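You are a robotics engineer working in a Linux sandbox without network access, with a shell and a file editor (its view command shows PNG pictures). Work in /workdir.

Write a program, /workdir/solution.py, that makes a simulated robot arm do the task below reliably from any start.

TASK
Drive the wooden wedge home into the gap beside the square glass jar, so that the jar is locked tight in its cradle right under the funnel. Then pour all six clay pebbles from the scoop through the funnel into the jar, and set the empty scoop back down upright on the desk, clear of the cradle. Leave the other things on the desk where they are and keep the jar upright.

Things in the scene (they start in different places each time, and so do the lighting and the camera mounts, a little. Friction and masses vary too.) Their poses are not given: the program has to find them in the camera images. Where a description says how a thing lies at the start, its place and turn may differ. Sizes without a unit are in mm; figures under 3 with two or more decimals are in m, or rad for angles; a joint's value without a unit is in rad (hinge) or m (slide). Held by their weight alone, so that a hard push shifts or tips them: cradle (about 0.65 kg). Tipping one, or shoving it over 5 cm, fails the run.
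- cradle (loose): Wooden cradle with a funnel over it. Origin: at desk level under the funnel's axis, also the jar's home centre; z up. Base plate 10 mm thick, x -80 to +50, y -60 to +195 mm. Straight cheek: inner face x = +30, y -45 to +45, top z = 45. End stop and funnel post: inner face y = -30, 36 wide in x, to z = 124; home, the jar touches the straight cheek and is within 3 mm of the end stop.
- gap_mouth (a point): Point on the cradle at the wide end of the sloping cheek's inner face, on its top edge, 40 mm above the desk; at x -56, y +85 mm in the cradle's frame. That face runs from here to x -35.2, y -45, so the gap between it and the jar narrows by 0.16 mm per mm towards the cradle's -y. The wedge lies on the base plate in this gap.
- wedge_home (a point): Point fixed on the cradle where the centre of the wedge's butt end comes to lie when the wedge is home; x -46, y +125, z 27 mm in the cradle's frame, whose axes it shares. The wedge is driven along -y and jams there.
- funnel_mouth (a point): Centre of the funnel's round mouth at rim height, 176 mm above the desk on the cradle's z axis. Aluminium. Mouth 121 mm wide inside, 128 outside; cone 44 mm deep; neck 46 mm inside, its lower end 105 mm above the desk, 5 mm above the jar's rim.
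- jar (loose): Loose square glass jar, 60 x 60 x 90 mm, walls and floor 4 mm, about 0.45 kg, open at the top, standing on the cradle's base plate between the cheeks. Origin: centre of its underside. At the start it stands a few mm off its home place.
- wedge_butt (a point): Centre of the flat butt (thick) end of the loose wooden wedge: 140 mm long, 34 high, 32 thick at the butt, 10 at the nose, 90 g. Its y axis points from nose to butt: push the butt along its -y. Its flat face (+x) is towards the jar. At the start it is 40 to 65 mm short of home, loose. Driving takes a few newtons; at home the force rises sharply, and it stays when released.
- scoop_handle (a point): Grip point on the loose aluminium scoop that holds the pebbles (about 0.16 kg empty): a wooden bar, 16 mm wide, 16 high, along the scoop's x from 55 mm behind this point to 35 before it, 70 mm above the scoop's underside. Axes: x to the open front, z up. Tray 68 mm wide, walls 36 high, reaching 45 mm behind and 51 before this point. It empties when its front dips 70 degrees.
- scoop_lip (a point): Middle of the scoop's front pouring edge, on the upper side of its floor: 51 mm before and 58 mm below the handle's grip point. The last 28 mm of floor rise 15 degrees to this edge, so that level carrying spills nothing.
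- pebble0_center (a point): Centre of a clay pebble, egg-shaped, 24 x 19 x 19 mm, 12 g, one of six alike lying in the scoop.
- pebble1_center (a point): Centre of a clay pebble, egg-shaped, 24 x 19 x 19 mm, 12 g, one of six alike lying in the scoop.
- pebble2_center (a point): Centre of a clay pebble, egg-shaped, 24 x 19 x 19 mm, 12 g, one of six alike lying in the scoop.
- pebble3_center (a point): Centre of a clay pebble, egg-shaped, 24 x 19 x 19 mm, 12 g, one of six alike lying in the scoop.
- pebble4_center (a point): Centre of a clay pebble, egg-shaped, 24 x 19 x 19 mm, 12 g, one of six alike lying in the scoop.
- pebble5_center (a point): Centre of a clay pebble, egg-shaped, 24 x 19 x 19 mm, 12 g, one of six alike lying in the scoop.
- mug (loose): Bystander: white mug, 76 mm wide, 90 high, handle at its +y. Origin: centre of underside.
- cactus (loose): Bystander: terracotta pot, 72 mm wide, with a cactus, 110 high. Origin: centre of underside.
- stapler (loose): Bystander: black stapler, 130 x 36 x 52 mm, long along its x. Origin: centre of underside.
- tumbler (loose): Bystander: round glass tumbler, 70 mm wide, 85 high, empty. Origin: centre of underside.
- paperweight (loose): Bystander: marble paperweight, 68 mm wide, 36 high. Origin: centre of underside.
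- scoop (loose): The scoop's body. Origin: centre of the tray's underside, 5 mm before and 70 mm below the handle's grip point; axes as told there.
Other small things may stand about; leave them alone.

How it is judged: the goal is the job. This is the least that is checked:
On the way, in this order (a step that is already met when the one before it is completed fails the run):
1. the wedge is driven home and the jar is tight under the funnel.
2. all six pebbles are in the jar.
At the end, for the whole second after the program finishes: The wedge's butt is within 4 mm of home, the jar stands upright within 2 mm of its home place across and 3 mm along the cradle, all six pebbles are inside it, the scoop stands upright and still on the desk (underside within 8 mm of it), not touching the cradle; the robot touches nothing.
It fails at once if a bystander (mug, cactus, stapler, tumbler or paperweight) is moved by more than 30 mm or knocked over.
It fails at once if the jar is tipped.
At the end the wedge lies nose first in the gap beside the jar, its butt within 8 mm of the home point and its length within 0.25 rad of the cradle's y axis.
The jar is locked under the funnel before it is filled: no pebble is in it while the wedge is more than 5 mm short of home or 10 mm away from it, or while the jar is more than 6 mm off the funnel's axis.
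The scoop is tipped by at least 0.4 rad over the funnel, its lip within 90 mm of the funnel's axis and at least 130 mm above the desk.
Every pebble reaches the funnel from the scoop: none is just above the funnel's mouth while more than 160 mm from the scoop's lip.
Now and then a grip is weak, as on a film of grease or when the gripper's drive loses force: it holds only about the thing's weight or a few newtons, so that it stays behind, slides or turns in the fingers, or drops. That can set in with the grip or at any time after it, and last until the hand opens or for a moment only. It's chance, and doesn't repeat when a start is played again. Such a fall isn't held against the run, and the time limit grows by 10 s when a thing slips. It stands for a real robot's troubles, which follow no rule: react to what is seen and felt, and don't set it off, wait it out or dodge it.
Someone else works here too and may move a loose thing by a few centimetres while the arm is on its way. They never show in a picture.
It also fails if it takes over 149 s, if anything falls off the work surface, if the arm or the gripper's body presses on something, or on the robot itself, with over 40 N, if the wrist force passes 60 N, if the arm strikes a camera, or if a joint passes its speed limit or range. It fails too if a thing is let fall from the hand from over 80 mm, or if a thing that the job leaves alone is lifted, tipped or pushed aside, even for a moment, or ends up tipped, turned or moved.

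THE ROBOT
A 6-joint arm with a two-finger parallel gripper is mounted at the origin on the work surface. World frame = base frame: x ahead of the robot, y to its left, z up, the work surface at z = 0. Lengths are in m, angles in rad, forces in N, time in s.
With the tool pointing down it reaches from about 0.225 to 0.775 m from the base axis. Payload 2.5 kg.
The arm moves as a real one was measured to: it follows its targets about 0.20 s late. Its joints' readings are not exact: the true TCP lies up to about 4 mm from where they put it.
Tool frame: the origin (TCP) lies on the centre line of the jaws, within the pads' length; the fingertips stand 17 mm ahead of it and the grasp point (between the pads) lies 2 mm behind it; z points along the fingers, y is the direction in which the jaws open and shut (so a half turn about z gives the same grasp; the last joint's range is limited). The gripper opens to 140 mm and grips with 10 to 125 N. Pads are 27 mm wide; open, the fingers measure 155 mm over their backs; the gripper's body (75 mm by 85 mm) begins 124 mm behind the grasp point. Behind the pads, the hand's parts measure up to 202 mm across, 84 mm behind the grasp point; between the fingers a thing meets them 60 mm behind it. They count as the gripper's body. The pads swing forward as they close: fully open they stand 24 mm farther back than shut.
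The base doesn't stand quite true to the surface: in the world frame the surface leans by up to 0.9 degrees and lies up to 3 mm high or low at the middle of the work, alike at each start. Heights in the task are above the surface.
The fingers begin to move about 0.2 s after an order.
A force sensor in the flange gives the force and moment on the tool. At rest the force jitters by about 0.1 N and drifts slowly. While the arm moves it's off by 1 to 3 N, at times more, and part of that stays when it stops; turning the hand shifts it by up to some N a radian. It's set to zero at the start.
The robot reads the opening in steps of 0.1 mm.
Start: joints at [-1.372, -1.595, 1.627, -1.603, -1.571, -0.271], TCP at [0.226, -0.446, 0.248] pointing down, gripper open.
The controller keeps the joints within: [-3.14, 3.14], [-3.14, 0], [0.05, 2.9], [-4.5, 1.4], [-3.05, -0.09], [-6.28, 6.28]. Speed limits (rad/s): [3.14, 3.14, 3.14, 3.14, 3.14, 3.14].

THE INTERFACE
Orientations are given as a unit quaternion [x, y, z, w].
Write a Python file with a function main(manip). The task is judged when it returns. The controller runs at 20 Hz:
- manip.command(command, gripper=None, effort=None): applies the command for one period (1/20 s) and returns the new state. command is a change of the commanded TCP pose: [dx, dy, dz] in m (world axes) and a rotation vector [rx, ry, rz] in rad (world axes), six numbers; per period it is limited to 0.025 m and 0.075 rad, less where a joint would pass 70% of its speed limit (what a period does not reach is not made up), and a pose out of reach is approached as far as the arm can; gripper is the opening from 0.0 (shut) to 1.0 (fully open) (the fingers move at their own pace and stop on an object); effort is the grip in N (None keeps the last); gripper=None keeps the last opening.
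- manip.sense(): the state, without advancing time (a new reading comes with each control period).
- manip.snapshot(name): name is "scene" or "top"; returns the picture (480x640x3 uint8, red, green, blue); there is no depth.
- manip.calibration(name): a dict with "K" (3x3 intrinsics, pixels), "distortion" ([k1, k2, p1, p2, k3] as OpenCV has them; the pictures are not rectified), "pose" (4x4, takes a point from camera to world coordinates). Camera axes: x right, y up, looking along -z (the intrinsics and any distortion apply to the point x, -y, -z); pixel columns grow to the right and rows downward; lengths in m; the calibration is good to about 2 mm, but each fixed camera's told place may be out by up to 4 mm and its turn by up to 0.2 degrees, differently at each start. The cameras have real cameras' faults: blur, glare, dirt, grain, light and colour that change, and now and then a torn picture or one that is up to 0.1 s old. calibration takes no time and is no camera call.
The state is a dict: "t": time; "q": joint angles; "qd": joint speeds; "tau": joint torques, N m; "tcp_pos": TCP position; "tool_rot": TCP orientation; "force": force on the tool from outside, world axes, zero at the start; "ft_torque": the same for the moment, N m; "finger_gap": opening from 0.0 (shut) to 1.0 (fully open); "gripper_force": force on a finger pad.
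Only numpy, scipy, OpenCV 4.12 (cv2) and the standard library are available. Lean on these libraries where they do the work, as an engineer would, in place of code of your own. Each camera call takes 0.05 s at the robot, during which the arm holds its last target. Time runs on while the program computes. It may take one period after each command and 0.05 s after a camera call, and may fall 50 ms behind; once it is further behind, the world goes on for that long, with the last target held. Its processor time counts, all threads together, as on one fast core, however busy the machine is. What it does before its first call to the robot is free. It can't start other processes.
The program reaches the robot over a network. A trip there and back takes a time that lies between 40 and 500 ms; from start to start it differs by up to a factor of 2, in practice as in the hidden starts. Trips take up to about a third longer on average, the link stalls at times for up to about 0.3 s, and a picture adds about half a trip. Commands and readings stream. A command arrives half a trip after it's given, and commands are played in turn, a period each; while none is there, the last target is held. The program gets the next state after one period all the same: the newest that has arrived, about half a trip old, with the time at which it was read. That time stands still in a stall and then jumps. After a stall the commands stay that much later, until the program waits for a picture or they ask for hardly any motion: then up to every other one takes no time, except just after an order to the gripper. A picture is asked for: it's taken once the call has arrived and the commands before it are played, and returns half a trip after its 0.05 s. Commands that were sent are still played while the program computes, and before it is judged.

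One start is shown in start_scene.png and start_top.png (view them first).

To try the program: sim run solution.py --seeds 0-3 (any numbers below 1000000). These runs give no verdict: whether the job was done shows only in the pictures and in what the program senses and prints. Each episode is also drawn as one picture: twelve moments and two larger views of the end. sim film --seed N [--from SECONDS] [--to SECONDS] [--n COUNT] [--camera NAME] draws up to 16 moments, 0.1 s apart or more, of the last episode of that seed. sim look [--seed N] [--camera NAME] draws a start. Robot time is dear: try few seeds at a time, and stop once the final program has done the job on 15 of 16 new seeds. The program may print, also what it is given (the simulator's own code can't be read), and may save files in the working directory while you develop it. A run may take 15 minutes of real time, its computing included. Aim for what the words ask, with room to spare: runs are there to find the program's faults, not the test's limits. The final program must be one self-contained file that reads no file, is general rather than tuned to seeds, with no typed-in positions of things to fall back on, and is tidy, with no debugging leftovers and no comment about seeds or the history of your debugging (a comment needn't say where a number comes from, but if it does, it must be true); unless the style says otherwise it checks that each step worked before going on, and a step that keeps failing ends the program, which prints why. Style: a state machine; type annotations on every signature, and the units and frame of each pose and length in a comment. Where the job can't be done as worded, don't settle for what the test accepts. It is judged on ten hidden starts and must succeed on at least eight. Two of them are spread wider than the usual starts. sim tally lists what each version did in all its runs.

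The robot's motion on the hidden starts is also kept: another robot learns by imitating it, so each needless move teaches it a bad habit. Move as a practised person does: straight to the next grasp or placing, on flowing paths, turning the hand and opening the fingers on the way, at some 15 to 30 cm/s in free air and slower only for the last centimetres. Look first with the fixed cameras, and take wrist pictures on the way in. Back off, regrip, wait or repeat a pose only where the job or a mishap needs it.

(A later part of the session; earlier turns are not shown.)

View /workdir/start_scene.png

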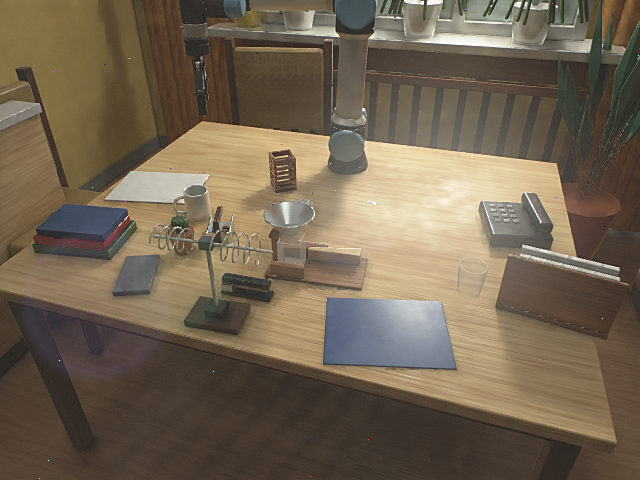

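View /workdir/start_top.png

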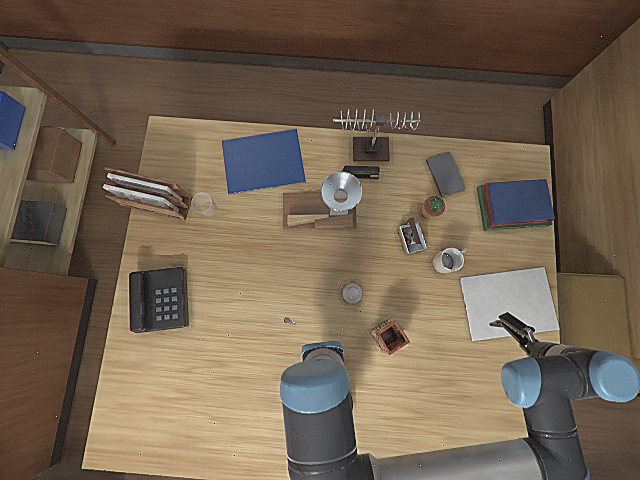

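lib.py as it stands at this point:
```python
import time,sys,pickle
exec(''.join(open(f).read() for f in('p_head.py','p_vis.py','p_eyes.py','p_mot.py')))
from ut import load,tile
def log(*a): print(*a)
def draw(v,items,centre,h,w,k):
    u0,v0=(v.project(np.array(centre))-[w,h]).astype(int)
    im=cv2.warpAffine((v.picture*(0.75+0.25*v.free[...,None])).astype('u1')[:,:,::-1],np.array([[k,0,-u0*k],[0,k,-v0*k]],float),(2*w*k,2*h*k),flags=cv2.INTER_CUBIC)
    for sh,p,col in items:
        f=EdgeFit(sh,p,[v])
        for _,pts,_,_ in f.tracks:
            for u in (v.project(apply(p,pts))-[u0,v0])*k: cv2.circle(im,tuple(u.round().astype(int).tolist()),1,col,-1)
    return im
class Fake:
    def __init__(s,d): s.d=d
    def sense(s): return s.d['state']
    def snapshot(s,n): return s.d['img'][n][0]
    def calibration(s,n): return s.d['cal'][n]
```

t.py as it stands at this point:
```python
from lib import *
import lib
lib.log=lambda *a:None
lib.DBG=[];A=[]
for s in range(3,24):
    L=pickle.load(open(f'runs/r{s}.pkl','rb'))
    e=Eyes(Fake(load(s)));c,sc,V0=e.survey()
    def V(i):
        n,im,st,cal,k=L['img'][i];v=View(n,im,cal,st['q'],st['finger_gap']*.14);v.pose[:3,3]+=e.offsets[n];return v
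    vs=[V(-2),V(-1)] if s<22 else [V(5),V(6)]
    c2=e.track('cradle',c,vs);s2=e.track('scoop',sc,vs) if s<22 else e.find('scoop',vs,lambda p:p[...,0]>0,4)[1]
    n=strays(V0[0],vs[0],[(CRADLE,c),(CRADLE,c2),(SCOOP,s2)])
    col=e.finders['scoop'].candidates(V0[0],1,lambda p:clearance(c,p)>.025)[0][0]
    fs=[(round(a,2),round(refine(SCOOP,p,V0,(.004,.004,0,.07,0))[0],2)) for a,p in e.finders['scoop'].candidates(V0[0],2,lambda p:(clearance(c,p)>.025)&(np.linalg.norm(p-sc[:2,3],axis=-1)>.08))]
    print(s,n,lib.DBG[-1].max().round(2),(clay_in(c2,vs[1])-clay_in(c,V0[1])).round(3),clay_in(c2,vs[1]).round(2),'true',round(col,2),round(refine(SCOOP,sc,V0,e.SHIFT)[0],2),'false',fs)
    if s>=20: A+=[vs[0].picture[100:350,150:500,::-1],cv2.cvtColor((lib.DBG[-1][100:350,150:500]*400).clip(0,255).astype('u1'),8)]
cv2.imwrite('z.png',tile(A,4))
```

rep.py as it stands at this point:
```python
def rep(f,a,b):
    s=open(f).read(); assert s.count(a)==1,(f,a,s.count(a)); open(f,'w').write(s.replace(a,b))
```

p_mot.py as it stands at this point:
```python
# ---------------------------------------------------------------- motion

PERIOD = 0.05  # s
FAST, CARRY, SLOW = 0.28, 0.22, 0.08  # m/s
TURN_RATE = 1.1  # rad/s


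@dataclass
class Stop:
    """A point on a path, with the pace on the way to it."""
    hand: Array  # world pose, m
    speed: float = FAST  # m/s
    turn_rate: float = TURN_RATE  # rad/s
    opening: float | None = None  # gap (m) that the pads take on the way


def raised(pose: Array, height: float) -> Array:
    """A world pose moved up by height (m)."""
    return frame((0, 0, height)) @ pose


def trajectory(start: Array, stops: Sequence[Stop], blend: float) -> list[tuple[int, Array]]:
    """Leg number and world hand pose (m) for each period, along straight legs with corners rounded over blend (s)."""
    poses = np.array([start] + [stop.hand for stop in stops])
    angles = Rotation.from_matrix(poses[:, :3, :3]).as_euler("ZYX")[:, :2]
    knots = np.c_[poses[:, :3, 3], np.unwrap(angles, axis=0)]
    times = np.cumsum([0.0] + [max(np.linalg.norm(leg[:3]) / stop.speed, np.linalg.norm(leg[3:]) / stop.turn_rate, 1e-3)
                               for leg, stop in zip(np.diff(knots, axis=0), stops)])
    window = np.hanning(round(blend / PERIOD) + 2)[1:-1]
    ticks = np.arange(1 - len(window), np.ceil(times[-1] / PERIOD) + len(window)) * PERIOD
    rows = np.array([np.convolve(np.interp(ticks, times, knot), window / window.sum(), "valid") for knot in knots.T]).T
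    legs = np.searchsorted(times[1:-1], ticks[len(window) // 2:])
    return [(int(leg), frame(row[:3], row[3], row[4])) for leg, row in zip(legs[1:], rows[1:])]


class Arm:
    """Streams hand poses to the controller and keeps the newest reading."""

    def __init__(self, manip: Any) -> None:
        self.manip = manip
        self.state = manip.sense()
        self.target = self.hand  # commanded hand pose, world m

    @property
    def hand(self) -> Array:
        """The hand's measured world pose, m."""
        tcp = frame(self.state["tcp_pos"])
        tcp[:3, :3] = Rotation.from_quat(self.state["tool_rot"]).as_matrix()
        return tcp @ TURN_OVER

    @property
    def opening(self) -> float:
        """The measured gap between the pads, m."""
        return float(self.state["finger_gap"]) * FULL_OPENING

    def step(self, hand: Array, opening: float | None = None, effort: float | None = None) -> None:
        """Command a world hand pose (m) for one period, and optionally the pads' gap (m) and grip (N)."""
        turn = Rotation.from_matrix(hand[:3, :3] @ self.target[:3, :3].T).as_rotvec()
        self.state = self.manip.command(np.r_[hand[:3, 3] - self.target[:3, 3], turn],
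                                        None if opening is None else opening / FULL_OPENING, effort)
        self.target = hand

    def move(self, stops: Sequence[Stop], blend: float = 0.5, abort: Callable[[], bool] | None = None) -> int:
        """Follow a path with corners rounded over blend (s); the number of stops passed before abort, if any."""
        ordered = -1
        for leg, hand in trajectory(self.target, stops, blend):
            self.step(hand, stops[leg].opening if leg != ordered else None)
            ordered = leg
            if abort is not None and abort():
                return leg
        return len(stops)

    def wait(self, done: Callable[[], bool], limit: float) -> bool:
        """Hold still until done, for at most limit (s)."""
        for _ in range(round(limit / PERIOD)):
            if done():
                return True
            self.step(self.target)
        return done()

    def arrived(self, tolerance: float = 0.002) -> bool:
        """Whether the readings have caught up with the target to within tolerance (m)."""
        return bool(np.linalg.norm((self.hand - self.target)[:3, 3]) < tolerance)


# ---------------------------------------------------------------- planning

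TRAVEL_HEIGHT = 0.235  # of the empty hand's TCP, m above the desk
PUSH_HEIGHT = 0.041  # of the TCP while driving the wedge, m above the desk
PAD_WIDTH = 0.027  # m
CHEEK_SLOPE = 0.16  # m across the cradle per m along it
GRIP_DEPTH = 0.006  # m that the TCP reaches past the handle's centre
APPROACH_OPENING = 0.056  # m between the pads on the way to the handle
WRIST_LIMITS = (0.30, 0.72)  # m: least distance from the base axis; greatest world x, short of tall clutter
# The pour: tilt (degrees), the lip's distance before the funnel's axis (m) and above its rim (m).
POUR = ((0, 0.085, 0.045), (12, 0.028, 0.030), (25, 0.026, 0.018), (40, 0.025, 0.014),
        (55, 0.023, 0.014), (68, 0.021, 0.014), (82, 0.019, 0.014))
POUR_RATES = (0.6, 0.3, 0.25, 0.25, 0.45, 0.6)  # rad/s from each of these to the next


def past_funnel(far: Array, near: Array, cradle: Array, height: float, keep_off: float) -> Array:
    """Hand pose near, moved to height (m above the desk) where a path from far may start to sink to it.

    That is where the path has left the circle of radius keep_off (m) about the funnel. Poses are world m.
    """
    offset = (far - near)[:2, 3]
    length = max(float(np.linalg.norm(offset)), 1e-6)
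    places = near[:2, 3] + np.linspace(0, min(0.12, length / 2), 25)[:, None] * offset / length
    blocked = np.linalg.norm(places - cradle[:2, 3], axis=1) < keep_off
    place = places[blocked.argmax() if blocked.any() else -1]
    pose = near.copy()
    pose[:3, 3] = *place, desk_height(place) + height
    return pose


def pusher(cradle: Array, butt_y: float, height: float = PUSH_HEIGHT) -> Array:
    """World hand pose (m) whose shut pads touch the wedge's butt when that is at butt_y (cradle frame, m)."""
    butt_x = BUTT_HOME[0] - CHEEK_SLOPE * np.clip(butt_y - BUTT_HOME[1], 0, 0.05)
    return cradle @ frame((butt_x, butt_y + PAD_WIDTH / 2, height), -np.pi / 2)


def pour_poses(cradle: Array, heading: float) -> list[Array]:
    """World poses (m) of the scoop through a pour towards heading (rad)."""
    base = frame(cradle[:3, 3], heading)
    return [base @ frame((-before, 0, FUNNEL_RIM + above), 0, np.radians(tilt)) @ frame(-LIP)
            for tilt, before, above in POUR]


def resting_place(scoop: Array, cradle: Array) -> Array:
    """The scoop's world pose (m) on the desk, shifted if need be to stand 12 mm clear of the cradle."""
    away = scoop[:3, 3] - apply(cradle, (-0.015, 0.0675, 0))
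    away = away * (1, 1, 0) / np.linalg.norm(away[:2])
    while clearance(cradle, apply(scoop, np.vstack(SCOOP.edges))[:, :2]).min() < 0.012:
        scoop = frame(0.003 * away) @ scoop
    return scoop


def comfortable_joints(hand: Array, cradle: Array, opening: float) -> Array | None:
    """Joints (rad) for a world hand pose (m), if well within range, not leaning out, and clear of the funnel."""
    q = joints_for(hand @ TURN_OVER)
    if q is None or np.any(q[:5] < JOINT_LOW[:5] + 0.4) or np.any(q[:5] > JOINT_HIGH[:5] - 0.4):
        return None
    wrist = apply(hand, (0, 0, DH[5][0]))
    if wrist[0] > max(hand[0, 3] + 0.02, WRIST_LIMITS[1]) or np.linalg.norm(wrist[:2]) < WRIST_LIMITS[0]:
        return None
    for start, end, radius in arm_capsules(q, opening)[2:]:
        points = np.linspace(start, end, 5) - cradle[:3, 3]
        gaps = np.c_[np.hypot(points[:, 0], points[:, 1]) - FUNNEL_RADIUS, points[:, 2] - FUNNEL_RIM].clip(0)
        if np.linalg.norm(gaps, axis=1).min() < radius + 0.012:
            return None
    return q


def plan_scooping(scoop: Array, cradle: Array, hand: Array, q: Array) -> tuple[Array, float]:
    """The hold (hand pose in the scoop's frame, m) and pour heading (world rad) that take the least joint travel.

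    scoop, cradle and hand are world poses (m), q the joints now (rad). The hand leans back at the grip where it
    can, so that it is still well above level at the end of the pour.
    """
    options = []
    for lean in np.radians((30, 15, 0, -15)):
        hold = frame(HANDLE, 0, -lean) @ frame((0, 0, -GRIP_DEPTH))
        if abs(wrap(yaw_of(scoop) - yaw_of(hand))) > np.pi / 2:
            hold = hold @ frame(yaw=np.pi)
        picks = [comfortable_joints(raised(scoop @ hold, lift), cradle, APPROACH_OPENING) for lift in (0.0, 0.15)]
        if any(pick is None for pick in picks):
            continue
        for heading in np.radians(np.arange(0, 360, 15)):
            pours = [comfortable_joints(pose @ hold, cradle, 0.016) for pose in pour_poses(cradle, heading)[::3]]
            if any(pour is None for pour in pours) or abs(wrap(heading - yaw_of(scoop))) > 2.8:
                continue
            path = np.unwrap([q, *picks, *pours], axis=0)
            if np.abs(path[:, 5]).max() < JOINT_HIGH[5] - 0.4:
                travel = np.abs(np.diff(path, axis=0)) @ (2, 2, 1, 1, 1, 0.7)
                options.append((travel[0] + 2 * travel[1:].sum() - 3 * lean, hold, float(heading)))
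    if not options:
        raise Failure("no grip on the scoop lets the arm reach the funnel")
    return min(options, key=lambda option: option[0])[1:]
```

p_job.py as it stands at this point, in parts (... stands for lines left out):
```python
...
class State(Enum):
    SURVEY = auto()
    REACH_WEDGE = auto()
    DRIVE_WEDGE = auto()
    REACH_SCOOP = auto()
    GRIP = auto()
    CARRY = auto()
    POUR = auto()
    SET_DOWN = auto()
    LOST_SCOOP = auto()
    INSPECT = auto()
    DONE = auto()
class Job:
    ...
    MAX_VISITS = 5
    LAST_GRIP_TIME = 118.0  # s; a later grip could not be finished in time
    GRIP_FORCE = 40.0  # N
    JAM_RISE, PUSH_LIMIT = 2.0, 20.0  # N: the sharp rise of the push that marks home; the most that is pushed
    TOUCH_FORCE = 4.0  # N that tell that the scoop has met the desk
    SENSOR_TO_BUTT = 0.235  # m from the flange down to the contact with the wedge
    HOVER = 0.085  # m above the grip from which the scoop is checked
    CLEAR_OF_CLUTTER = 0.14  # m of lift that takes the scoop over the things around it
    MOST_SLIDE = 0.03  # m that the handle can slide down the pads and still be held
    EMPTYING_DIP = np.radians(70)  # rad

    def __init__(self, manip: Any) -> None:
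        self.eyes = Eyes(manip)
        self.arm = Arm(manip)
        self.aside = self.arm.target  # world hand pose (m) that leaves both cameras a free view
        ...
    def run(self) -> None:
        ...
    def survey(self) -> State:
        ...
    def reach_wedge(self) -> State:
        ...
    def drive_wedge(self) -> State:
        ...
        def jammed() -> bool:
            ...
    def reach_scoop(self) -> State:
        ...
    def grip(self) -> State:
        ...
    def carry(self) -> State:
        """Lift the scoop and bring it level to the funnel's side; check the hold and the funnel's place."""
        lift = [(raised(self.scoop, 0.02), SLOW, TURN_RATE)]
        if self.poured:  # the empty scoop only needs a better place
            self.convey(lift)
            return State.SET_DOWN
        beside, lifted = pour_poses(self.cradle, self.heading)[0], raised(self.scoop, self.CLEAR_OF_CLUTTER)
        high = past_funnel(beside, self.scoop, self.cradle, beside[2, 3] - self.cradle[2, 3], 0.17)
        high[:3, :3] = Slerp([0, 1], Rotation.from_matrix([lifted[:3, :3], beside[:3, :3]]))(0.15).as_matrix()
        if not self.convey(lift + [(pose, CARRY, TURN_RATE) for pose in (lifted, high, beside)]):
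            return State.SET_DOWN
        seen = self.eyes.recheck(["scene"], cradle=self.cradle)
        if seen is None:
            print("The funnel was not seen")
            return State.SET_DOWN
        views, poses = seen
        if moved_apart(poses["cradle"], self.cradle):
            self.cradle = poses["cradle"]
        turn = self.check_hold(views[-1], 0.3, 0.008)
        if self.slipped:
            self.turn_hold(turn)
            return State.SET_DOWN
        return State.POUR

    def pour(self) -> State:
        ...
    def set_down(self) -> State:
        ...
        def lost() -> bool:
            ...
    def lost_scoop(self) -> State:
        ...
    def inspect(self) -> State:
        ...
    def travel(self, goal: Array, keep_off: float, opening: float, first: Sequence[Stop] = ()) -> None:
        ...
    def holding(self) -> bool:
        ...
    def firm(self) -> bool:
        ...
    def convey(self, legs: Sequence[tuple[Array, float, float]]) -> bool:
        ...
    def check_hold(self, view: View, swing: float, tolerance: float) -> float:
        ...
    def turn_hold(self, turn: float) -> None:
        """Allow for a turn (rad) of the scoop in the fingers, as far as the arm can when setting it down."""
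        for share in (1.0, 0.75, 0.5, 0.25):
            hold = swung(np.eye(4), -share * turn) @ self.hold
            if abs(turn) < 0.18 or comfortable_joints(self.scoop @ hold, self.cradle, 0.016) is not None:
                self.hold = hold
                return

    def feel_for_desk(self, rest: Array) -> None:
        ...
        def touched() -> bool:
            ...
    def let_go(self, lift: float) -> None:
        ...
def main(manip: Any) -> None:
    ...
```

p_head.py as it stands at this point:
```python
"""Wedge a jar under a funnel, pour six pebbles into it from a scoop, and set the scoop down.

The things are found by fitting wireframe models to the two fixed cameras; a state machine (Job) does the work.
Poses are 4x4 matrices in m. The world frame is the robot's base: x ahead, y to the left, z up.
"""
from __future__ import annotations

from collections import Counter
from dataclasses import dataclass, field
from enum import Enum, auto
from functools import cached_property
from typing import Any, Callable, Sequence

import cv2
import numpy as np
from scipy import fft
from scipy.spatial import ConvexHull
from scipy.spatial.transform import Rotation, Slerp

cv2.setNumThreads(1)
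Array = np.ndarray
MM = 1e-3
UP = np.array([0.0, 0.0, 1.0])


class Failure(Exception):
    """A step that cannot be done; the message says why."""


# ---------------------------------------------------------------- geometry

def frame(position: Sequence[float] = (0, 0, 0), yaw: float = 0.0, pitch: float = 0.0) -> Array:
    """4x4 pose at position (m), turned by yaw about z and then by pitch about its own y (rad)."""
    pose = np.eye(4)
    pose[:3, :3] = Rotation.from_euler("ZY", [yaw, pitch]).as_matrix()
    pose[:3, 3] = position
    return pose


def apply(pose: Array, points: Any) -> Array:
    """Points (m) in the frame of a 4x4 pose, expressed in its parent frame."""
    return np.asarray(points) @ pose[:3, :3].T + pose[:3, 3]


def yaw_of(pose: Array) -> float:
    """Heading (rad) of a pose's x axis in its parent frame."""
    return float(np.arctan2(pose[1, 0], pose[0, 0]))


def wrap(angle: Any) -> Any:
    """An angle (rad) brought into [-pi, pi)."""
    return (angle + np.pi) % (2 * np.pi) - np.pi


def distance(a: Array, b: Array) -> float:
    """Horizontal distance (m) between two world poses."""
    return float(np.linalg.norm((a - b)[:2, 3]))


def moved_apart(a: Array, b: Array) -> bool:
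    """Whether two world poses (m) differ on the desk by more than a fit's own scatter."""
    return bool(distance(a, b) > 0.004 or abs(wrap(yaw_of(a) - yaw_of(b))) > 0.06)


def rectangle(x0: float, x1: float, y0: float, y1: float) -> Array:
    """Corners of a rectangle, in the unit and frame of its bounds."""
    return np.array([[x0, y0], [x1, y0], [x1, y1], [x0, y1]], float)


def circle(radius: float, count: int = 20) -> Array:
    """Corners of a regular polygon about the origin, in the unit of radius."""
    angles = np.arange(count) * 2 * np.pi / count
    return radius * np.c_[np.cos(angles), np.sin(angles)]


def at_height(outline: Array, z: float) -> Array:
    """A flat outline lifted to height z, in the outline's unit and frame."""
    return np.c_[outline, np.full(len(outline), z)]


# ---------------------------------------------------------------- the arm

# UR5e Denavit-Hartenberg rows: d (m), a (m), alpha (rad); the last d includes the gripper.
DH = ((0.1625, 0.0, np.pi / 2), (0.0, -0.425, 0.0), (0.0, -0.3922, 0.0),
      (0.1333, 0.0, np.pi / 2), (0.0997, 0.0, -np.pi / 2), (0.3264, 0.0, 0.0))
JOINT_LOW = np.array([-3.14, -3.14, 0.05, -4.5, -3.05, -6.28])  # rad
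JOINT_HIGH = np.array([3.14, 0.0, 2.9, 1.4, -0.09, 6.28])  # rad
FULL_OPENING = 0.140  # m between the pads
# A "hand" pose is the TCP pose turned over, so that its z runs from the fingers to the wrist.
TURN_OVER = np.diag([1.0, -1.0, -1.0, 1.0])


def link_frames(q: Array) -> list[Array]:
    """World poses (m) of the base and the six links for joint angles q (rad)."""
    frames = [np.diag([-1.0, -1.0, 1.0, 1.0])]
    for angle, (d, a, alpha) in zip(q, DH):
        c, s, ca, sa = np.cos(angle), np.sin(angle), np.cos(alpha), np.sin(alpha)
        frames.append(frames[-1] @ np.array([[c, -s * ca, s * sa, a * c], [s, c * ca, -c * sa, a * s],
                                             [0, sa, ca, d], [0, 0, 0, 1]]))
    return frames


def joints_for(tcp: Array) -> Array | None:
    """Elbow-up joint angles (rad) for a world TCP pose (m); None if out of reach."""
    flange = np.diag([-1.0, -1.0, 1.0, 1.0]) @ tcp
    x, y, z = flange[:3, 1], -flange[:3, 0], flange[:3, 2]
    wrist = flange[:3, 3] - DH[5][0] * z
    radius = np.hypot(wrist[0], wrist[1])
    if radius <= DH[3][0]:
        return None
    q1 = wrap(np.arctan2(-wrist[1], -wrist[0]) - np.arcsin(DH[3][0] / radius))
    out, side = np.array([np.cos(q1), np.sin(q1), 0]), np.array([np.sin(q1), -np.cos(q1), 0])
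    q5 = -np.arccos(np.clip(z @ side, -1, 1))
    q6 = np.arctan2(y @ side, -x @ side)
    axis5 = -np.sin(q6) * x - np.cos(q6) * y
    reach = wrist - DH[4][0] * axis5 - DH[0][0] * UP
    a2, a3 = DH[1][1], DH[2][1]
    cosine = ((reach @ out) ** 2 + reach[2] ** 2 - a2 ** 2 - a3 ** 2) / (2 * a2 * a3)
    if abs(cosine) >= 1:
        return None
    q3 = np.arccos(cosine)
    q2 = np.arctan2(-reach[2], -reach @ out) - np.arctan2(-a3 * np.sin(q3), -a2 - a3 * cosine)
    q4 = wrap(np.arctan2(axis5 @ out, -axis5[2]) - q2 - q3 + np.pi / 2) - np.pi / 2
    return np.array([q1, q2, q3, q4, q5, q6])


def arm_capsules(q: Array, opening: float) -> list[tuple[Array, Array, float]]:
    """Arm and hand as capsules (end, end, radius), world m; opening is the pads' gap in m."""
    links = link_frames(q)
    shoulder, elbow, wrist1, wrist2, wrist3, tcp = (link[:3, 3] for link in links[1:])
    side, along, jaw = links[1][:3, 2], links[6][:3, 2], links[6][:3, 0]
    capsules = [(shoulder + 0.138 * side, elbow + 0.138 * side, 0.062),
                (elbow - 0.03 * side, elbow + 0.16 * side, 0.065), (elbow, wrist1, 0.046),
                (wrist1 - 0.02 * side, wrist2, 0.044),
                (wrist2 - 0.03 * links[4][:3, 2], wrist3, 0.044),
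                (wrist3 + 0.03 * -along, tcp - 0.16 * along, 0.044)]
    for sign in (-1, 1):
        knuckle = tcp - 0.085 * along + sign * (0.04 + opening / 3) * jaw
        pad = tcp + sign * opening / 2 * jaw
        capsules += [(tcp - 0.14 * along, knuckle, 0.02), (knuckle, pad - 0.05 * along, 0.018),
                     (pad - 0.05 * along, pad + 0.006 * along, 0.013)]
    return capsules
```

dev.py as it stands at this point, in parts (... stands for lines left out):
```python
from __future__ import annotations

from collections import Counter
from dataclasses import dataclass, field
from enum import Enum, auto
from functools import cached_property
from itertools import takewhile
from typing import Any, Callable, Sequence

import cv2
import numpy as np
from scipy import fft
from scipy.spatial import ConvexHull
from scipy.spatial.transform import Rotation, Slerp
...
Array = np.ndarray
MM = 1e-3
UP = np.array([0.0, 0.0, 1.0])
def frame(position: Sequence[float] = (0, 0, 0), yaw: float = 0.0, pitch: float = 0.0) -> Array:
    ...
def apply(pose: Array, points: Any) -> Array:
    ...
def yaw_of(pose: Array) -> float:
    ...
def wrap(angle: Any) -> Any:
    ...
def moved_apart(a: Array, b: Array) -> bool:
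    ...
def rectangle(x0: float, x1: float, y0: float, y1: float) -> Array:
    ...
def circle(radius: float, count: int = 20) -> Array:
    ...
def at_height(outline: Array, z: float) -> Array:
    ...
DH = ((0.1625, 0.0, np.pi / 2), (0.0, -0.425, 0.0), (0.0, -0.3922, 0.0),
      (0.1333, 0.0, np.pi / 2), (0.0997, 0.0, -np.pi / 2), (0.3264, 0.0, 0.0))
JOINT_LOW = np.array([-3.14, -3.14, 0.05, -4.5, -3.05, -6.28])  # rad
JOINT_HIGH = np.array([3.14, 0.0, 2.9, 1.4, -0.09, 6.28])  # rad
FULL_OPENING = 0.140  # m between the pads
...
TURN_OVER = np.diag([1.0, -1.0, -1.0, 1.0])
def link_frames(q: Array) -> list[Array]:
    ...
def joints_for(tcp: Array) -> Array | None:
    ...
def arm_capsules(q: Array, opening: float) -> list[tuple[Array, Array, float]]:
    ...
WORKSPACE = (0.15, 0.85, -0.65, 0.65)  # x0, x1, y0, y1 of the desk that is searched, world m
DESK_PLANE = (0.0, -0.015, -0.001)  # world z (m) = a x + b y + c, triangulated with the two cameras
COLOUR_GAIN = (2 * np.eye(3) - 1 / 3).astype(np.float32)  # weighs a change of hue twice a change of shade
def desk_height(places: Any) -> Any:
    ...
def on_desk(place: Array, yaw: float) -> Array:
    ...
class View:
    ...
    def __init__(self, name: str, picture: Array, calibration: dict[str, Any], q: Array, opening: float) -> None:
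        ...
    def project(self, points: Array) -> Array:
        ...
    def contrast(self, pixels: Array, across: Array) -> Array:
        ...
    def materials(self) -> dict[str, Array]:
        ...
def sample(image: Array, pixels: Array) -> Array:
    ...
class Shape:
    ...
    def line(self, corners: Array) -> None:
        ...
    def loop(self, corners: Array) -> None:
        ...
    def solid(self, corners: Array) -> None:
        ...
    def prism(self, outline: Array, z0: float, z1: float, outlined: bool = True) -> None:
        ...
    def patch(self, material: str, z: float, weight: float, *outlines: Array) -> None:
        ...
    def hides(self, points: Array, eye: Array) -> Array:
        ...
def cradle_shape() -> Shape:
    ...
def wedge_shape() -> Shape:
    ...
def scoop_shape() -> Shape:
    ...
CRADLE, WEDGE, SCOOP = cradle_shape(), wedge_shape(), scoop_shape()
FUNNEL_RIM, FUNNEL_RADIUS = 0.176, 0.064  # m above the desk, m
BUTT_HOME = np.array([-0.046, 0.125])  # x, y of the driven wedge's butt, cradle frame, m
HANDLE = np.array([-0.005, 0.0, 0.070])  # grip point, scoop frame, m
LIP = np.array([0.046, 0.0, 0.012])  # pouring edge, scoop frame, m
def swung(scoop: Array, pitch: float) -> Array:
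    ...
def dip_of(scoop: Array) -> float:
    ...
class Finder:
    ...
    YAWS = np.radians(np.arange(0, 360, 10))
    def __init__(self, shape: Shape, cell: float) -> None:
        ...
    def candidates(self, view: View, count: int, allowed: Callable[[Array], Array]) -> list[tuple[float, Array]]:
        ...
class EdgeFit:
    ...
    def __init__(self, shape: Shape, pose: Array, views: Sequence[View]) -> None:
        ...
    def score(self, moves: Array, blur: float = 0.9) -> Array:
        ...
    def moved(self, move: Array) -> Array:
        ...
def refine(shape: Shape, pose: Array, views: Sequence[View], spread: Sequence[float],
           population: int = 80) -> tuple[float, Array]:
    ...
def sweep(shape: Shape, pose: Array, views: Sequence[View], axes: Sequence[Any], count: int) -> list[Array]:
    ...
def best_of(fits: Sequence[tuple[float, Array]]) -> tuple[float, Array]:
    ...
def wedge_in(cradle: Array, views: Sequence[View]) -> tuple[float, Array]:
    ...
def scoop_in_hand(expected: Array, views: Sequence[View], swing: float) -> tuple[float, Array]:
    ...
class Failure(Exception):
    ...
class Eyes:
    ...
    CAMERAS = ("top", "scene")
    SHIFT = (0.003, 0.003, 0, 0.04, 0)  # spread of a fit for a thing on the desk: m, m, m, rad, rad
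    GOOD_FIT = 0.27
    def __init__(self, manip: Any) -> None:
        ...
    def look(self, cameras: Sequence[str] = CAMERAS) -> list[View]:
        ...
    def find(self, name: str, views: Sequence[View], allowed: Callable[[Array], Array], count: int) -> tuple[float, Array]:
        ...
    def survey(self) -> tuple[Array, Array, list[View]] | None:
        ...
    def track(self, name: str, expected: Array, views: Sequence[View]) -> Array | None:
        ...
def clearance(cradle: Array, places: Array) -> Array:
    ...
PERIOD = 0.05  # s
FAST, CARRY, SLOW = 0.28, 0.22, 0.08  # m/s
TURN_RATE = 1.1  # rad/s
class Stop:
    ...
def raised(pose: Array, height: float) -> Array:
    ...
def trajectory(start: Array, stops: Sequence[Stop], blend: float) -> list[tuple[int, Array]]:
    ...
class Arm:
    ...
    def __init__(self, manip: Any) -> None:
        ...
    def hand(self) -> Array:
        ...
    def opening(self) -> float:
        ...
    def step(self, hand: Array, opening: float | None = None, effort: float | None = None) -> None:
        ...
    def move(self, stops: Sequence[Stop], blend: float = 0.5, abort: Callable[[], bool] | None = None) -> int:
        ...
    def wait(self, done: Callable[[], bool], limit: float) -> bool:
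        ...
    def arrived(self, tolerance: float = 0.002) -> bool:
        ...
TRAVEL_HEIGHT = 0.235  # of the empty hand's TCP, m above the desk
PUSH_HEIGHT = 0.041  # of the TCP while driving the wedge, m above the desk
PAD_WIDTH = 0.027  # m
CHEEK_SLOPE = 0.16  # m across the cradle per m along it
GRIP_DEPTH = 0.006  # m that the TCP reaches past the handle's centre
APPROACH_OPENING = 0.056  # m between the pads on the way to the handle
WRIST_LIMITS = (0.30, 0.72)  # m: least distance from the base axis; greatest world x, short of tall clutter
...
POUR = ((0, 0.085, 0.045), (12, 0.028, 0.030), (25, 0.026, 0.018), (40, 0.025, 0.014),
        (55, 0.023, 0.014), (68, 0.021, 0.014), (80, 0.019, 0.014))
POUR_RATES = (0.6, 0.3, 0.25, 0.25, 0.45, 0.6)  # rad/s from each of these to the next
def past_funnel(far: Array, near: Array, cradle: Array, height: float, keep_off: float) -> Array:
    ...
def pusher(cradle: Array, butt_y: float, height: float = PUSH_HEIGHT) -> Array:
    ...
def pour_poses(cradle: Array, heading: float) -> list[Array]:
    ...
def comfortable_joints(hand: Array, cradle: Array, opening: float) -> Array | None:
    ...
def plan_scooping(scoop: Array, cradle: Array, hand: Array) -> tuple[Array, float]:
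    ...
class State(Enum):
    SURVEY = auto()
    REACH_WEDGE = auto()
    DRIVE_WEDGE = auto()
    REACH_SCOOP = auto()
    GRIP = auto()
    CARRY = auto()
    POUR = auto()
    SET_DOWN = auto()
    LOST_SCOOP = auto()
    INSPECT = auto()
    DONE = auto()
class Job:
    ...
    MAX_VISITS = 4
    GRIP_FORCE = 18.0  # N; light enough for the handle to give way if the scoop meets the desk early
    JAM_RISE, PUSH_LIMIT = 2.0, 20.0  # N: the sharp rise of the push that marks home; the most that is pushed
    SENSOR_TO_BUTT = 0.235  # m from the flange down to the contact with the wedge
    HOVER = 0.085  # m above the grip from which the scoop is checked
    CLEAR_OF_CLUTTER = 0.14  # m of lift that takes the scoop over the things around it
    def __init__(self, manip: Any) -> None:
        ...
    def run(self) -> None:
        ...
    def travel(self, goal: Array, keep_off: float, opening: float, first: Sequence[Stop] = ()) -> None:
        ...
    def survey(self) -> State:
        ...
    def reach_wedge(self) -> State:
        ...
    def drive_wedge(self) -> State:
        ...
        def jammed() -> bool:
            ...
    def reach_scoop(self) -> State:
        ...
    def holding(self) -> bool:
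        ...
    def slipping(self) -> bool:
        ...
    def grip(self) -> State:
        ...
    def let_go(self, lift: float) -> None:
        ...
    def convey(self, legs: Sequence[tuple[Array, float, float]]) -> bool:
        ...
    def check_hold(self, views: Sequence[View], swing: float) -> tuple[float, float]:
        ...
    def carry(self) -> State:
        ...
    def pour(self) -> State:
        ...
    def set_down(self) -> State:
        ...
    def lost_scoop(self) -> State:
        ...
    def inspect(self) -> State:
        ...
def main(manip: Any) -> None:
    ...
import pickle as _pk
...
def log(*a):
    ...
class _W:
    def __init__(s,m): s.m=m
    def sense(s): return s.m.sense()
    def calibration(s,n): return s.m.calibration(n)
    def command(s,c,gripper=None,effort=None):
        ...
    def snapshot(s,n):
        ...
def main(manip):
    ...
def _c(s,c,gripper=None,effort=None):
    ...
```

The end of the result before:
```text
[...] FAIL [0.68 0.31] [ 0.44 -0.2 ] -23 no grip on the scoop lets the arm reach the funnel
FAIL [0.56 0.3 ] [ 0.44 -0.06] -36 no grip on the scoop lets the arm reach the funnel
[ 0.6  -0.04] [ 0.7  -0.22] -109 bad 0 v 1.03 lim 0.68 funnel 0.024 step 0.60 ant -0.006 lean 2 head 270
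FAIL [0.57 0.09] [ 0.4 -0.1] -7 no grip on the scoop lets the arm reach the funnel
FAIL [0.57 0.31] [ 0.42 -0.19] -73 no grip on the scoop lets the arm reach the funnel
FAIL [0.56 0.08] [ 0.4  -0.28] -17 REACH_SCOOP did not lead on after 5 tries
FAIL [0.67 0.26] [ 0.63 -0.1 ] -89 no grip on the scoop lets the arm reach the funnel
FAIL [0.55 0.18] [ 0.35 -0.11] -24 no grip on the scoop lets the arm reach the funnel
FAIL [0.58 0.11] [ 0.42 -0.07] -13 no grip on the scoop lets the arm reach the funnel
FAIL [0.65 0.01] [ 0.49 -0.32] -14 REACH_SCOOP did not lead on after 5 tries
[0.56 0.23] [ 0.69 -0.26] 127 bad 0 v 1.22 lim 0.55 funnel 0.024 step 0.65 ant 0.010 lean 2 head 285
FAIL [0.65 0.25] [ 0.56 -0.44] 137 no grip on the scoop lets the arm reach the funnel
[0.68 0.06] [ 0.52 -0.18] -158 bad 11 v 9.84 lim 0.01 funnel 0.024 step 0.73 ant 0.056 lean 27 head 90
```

```bash
cd /workdir; cat > t.py <<'E'
from lib import *
np.set_printoptions(suppress=True,precision=2,linewidth=200)
for c in ((.56,.08),(.67,.21)):
  C=on_desk(np.array(c),0)
  for lean in(0,15):
    hold=frame(HANDLE,0,-np.radians(lean))@frame((0,0,-GRIP_DEPTH))
    for h in range(75,300,15):
        P=[p@hold for p in pour_poses(C,np.radians(h))[::3]]
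        print(c,lean,h,[comfortable_joints(p,C,.016) is not None for p in P],joints_for(P[-1]@TURN_OVER),apply(P[-1],(0,0,.3264)),apply(P[0],(0,0,.3264)))
E
python3 t.py
```

```text
(0.56, 0.08) 0 75 [True, True, True] [ 0.4  -0.62  0.67 -0.28 -2.47 -0.18] [0.65 0.42 0.29] [ 0.52 -0.05  0.6 ]
(0.56, 0.08) 0 90 [True, True, False] [ 0.46 -0.85  1.09 -0.55 -2.66 -0.27] [0.56 0.43 0.29] [ 0.56 -0.06  0.6 ]
(0.56, 0.08) 0 105 [True, True, False] [ 0.51 -1.07  1.48 -0.93 -2.86 -0.5 ] [0.47 0.42 0.29] [ 0.6  -0.05  0.6 ]
(0.56, 0.08) 0 120 [True, True, False] [ 0.53 -1.24  1.99 -2.26 -3.   -1.51] [0.39 0.38 0.29] [ 0.63 -0.04  0.6 ]
(0.56, 0.08) 0 135 [True, True, False] [ 0.51 -1.1   2.15 -3.72 -2.83 -2.69] [0.31 0.33 0.29] [ 0.66 -0.02  0.6 ]
(0.56, 0.08) 0 150 [True, True, True] [ 0.4  -1.18  2.35 -4.08 -2.48 -2.96] [0.26 0.25 0.29] [0.68 0.01 0.6 ]
(0.56, 0.08) 0 165 [True, True, False] [ 0.16 -1.28  2.57 -4.28 -1.98 -3.08] [0.22 0.17 0.29] [0.69 0.04 0.6 ]
(0.56, 0.08) 0 180 [True, True, False] [-0.27 -1.35  2.73 -4.37 -1.3   3.1 ] [0.21 0.08 0.29] [0.7  0.08 0.6 ]
(0.56, 0.08) 0 195 [True, True, False] [-0.68 -1.37  2.76 -4.29 -0.64  2.95] [ 0.22 -0.01  0.29] [0.69 0.12 0.6 ]
(0.56, 0.08) 0 210 [True, True, False] [-0.86 -1.43  2.69 -3.76 -0.24  2.52] [ 0.26 -0.09  0.29] [0.68 0.15 0.6 ]
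(0.56, 0.08) 0 225 [True, True, False] [-0.87 -1.73  2.38 -1.67 -0.16  1.01] [ 0.31 -0.17  0.29] [0.66 0.18 0.6 ]
(0.56, 0.08) 0 240 [True, True, False] [-0.83 -1.46  2.01 -0.99 -0.33  0.42] [ 0.39 -0.22  0.29] [0.63 0.2  0.6 ]
(0.56, 0.08) 0 255 [True, True, True] [-0.75 -1.23  1.7  -0.76 -0.51  0.26] [ 0.47 -0.26  0.29] [0.6  0.21 0.6 ]
(0.56, 0.08) 0 270 [True, True, True] [-0.66 -1.03  1.4  -0.59 -0.68  0.18] [ 0.56 -0.27  0.29] [0.56 0.22 0.6 ]
(0.56, 0.08) 0 285 [True, True, True] [-0.57 -0.83  1.06 -0.42 -0.84  0.13] [ 0.65 -0.26  0.29] [0.52 0.21 0.6 ]
(0.56, 0.08) 15 75 [True, True, True] [ 0.37 -0.81  0.85 -0.66 -2.41 -0.49] [0.64 0.4  0.37] [ 0.5  -0.13  0.59]
(0.56, 0.08) 15 90 [True, True, True] [ 0.43 -1.01  1.22 -1.   -2.56 -0.7 ] [0.56 0.41 0.37] [ 0.56 -0.14  0.59]
(0.56, 0.08) 15 105 [True, True, False] [ 0.48 -1.21  1.59 -1.48 -2.69 -1.06] [0.48 0.4  0.37] [ 0.62 -0.13  0.59]
(0.56, 0.08) 15 120 [True, True, False] [ 0.49 -1.35  1.93 -2.23 -2.74 -1.66] [0.4  0.36 0.37] [ 0.67 -0.11  0.59]
(0.56, 0.08) 15 135 [True, True, True] [ 0.46 -1.41  2.17 -2.98 -2.63 -2.29] [0.33 0.31 0.37] [ 0.71 -0.07  0.59]
(0.56, 0.08) 15 150 [False, True, True] [ 0.35 -1.49  2.35 -3.42 -2.35 -2.71] [0.28 0.24 0.37] [ 0.75 -0.03  0.59]
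(0.56, 0.08) 15 165 [False, True, False] [ 0.12 -1.63  2.52 -3.61 -1.92 -2.98] [0.24 0.16 0.37] [0.77 0.02 0.59]
(0.56, 0.08) 15 180 [False, True, False] [-0.24 -1.78  2.64 -3.59 -1.35  3.05] [0.23 0.08 0.37] [0.78 0.08 0.59]
(0.56, 0.08) 15 195 [False, True, False] [-0.59 -1.86  2.66 -3.37 -0.8   2.72] [ 0.24 -0.    0.37] [0.77 0.14 0.59]
(0.56, 0.08) 15 210 [False, True, False] [-0.77 -1.88  2.57 -2.84 -0.48  2.2 ] [ 0.28 -0.08  0.37] [0.75 0.19 0.59]
(0.56, 0.08) 15 225 [True, True, False] [-0.81 -1.81  2.34 -2.05 -0.4   1.52] [ 0.33 -0.15  0.37] [0.71 0.23 0.59]
(0.56, 0.08) 15 240 [True, True, False] [-0.78 -1.61  2.04 -1.47 -0.47  0.99] [ 0.4  -0.2   0.37] [0.67 0.27 0.59]
(0.56, 0.08) 15 255 [True, True, True] [-0.71 -1.39  1.75 -1.13 -0.59  0.68] [ 0.48 -0.24  0.37] [0.62 0.29 0.59]
(0.56, 0.08) 15 270 [True, True, True] [-0.63 -1.18  1.45 -0.89 -0.74  0.49] [ 0.56 -0.25  0.37] [0.56 0.3  0.59]
(0.56, 0.08) 15 285 [True, True, True] [-0.55 -0.99  1.14 -0.68 -0.88  0.36] [ 0.64 -0.24  0.37] [0.5  0.29 0.59]
(0.67, 0.21) 0 75 [True, False, False] None [0.76 0.55 0.29] [0.63 0.08 0.6 ]
(0.67, 0.21) 0 90 [True, True, False] None [0.67 0.56 0.29] [0.67 0.07 0.6 ]
(0.67, 0.21) 0 105 [True, True, False] [ 0.59 -0.59  0.63 -0.46 -2.79 -0.39] [0.58 0.55 0.29] [0.71 0.08 0.6 ]
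(0.67, 0.21) 0 120 [True, True, False] [ 0.61 -0.92  1.34 -1.42 -2.98 -1.  ] [0.5  0.51 0.29] [0.74 0.09 0.6 ]
(0.67, 0.21) 0 135 [True, True, False] [ 0.61 -0.88  1.67 -3.26 -2.92 -2.48] [0.42 0.46 0.29] [0.77 0.11 0.6 ]
(0.67, 0.21) 0 150 [False, True, True] [ 0.55 -0.94  1.86 -3.78 -2.63 -2.89] [0.37 0.38 0.29] [0.79 0.14 0.6 ]
(0.67, 0.21) 0 165 [False, True, True] [ 0.43 -1.04  2.09 -4.01 -2.26 -3.03] [0.33 0.3  0.29] [0.8  0.17 0.6 ]
(0.67, 0.21) 0 180 [False, True, False] [ 0.22 -1.13  2.27 -4.14 -1.79 -3.11] [0.32 0.21 0.29] [0.81 0.21 0.6 ]
(0.67, 0.21) 0 195 [False, True, False] [-0.04 -1.17  2.35 -4.18 -1.27  3.1 ] [0.33 0.12 0.29] [0.8  0.25 0.6 ]
(0.67, 0.21) 0 210 [False, True, False] [-0.27 -1.16  2.32 -4.11 -0.78  3.  ] [0.37 0.04 0.29] [0.79 0.28 0.6 ]
(0.67, 0.21) 0 225 [False, True, False] [-0.4  -1.11  2.21 -3.87 -0.4   2.81] [ 0.42 -0.04  0.29] [0.77 0.31 0.6 ]
(0.67, 0.21) 0 240 [False, True, False] [-0.45 -1.18  2.11 -2.97 -0.16  2.05] [ 0.5  -0.09  0.29] [0.74 0.33 0.6 ]
(0.67, 0.21) 0 255 [False, True, False] [-0.44 -1.16  1.65 -1.15 -0.23  0.65] [ 0.58 -0.13  0.29] [0.71 0.34 0.6 ]
(0.67, 0.21) 0 270 [True, True, False] [-0.4  -0.91  1.2  -0.64 -0.42  0.32] [ 0.67 -0.14  0.29] [0.67 0.35 0.6 ]
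(0.67, 0.21) 0 285 [True, True, False] [-0.34 -0.63  0.7  -0.31 -0.61  0.2 ] [ 0.76 -0.13  0.29] [0.63 0.34 0.6 ]
(0.67, 0.21) 15 75 [True, True, False] None [0.75 0.53 0.37] [ 0.61 -0.    0.58]
(0.67, 0.21) 15 90 [True, True, False] None [0.67 0.54 0.37] [ 0.67 -0.01  0.58]
(0.67, 0.21) 15 105 [False, True, True] [ 0.56 -0.78  0.87 -1.05 -2.65 -0.9 ] [0.59 0.53 0.37] [ 0.73 -0.    0.58]
(0.67, 0.21) 15 120 [False, True, False] [ 0.58 -1.    1.36 -1.8  -2.74 -1.42] [0.51 0.49 0.37] [0.78 0.02 0.58]
(0.67, 0.21) 15 135 [False, True, False] [ 0.57 -1.1   1.69 -2.62 -2.69 -2.08] [0.44 0.44 0.37] [0.82 0.06 0.58]
(0.67, 0.21) 15 150 [False, True, True] [ 0.52 -1.17  1.9  -3.17 -2.49 -2.55] [0.39 0.37 0.37] [0.86 0.1  0.58]
(0.67, 0.21) 15 165 [False, True, True] [ 0.4  -1.27  2.09 -3.47 -2.17 -2.85] [0.35 0.29 0.37] [0.88 0.15 0.58]
(0.67, 0.21) 15 180 [False, True, True] [ 0.21 -1.36  2.23 -3.6  -1.76 -3.06] [0.34 0.21 0.37] [0.89 0.21 0.58]
(0.67, 0.21) 15 195 [False, True, True] [-0.02 -1.42  2.31 -3.61 -1.31  3.03] [0.35 0.13 0.37] [0.88 0.27 0.58]
(0.67, 0.21) 15 210 [False, True, True] [-0.23 -1.42  2.29 -3.48 -0.89  2.79] [0.39 0.05 0.37] [0.86 0.32 0.58]
(0.67, 0.21) 15 225 [False, True, True] [-0.36 -1.39  2.19 -3.15 -0.58  2.44] [ 0.44 -0.02  0.37] [0.82 0.36 0.58]
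(0.67, 0.21) 15 240 [False, True, False] [-0.41 -1.37  2.01 -2.49 -0.42  1.87] [ 0.51 -0.07  0.37] [0.78 0.4  0.58]
(0.67, 0.21) 15 255 [False, True, False] [-0.4  -1.26  1.7  -1.69 -0.42  1.22] [ 0.59 -0.11  0.37] [0.73 0.42 0.58]
(0.67, 0.21) 15 270 [False, True, True] [-0.37 -1.05  1.3  -1.12 -0.54  0.79] [ 0.67 -0.12  0.37] [0.67 0.43 0.58]
(0.67, 0.21) 15 285 [True, True, False] [-0.31 -0.8   0.84 -0.71 -0.69  0.54] [ 0.75 -0.11  0.37] [0.61 0.42 0.58]
```

```bash
cd /workdir; python3 - <<'E'
from rep import rep
s=open('p_mot.py').read();s=s[:s.index('def comfortable_joints')]+'''def carry_poses(scoop: Array, cradle: Array, heading: float) -> list[Array]:
    """World poses (m) that take the scoop from the desk to the start of a pour towards heading (rad)."""
    lifted, beside = raised(scoop, CLEAR_OF_CLUTTER), pour_poses(cradle, heading)[0]
    high = past_funnel(beside, scoop, cradle, beside[2, 3] - cradle[2, 3], 0.17)
    turn = wrap(heading - yaw_of(scoop))
    halfway = frame((high + beside)[:3, 3] / 2, yaw_of(scoop) + 0.575 * turn)
    return [lifted, high @ frame(yaw=0.15 * turn), halfway, beside]


def easy_joints(hand: Array) -> Array | None:
    """Joints (rad) for a world hand pose (m), if well within their range and not folded up near the base."""
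    q = joints_for(hand @ TURN_OVER)
    if q is None or np.any((q < JOINT_LOW + JOINT_MARGIN) | (q > JOINT_HIGH - JOINT_MARGIN)):
        return None
    return q if np.linalg.norm(apply(hand, (0, 0, DH[5][0]))[:2]) > 0.27 else None


def has_room(hand: Array, cradle: Array, opening: float) -> bool:
    """Whether a world hand pose (m) is easy, with the arm clear of the funnel and of the desk's far side."""
    q = easy_joints(hand)
    if q is None:
        return False
    for start, end, radius in arm_capsules(q, opening)[2:]:
        points = np.linspace(start, end, 5)
        x, y, z = (points - cradle[:3, 3]).T
        to_funnel = np.c_[np.hypot(x, y) - FUNNEL_RADIUS, z - FUNNEL_RIM]
        to_far_side = np.c_[max(FAR_SIDE[0], hand[0, 3] + 0.09) - points[:, 0], points[:, 2] - FAR_SIDE[1]]
        if np.linalg.norm(np.vstack([to_funnel, to_far_side]).clip(0), axis=1).min() < radius + 0.012:
            return False
    return True


def plan_scooping(scoop: Array, cradle: Array, hand: Array, q: Array) -> tuple[Array, float]:
    """The hold (hand pose in the scoop's frame, m) and pour heading (world rad) that take the least joint travel.

    scoop, cradle and hand are world poses (m), q the joints now (rad). The hand leans back at the grip where it
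    can, so that it is still well above level at the end of the pour.
    """
    flip = np.pi if abs(wrap(yaw_of(scoop) - yaw_of(hand))) > np.pi / 2 else 0.0
    holds = {lean: frame(HANDLE, 0, -lean) @ frame((0, 0, -GRIP_DEPTH), flip) for lean in np.radians((30, 20, 10, 0))}
    holds = {lean: hold for lean, hold in holds.items()
             if all(has_room(raised(scoop @ hold, lift), cradle, APPROACH_OPENING) for lift in (0.0, 0.07, 0.14))}
    options = []
    for heading in np.radians(np.arange(0, 360, 10)):
        route = carry_poses(scoop, cradle, heading) + pour_poses(cradle, heading)[2::2]
        for lean, hold in holds.items():
            joints = list(takewhile(lambda found: found is not None, (easy_joints(pose @ hold) for pose in route[::-1])))
            if len(joints) == len(route):
                path = np.unwrap([q, *joints[::-1]], axis=0)
                travel = np.abs(np.diff(path, axis=0)) @ (2, 2, 1, 1, 1, 0.7)
                if np.abs(path[:, 5]).max() < JOINT_HIGH[5] - JOINT_MARGIN[5]:
                    options.append((travel[0] + 2 * travel[1:].sum() - 3 * lean, hold, float(heading), route))
    for _, hold, heading, route in sorted(options, key=lambda option: option[0]):
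        if all(has_room(pose @ hold, cradle, 0.016) for pose in route):
            return hold, heading
    raise Failure("no grip on the scoop lets the arm reach the funnel")


'''
open('p_mot.py','w').write(s)
rep('p_mot.py',"WRIST_LIMITS = (0.30, 0.72)  # m: least distance from the base axis; greatest world x, short of tall clutter\n","""CLEAR_OF_CLUTTER = 0.14  # m of lift that takes the scoop over the things around it
FAR_SIDE = (0.77, 0.27)  # world m: beyond this x the arm keeps above this z, as tall things stand there
JOINT_MARGIN = np.array([0.3, 0.3, 0.4, 0.25, 0.4, 0.4])  # rad kept from the joints' limits
""")
rep('p_job.py',"    CLEAR_OF_CLUTTER = 0.14  # m of lift that takes the scoop over the things around it\n","")
s=open('p_job.py').read();a=s.index("        beside, lifted =");b=s.index("            return State.SET_DOWN",a)
s=s[:a]+"""        route = carry_poses(self.scoop, self.cradle, self.heading)
        if not self.convey(lift + [(pose, CARRY, TURN_RATE) for pose in route]):
"""+s[b:]
s=s.replace("comfortable_joints(self.scoop @ hold, self.cradle, 0.016) is not None","has_room(self.scoop @ hold, self.cradle, 0.016)")
open('p_job.py','w').write(s)
rep('p_head.py',"from typing","from itertools import takewhile\nfrom typing")
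rep('p_head.py',"Rotation, Slerp","Rotation")
E
for i in 1 2 3; do OMP_NUM_THREADS=1 python3 kin.py $i > k$i.txt 2>&1 & done; wait; cat k?.txt
cat > t.py <<'E'
from lib import *
T=[]
for s in range(32):
    e=Eyes(Fake(load(s)));t=time.process_time();g=e.survey();t1=time.process_time();H=pusher(g.cradle,.12)
    h,hd=plan_scooping(g.scoop,g.cradle,H,joints_for(H@TURN_OVER));T.append((t1-t,time.process_time()-t1))
    print((s,round(np.degrees(yaw_of(g.scoop))),round(np.degrees(np.arccos(h[2,2]))),round(np.degrees(hd))),end=' ')
print(np.mean(T,0))
E
OMP_NUM_THREADS=1 python3 t.py
```

```text
FAIL [0.65 0.29] [ 0.69 -0.14] 119 no grip on the scoop lets the arm reach the funnel
[0.46 0.08] [ 0.69 -0.15] 86 bad 0 v 1.08 lim 0.62 funnel 0.024 step 0.60 ant 0.008 lean 27 head 100
[ 0.6  -0.04] [ 0.7  -0.22] -109 bad 0 v 1.18 lim 0.57 funnel 0.024 step 0.60 ant -0.006 lean 2 head 260
[0.56 0.23] [ 0.69 -0.26] 127 bad 0 v 1.59 lim 0.43 funnel 0.024 step 0.60 ant 0.010 lean 2 head 100
(0, -45, 10, 100) (1, 26, 10, 90) (2, -143, 0, 270) (3, 172, 0, 270) (4, 131, 20, 100) (5, -137, 20, 290) (6, -12, 10, 100) (7, -130, 30, 280) (8, -138, 30, 290) (9, 143, 0, 90) (10, 149, 20, 100) (11, 4, 10, 100) (12, -158, 0, 270) (13, 51, 20, 90) (14, 123, 20, 120) (15, -97, 30, 300) (16, 6, 0, 80) (17, 61, 30, 70) (18, -147, 30, 290) (19, 68, 20, 120) (20, 101, 20, 120) (21, -125, 30, 280) (22, -133, 30, 290) (23, -90, 30, 300) (24, -169, 20, 110) (25, -172, 0, 290) (26, 120, 20, 100) (27, 68, 30, 100) (28, -112, 20, 280) (29, 7, 10, 80) (30, 155, 20, 120) (31, -43, 0, 280) [0.46812248 0.05113929]
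```

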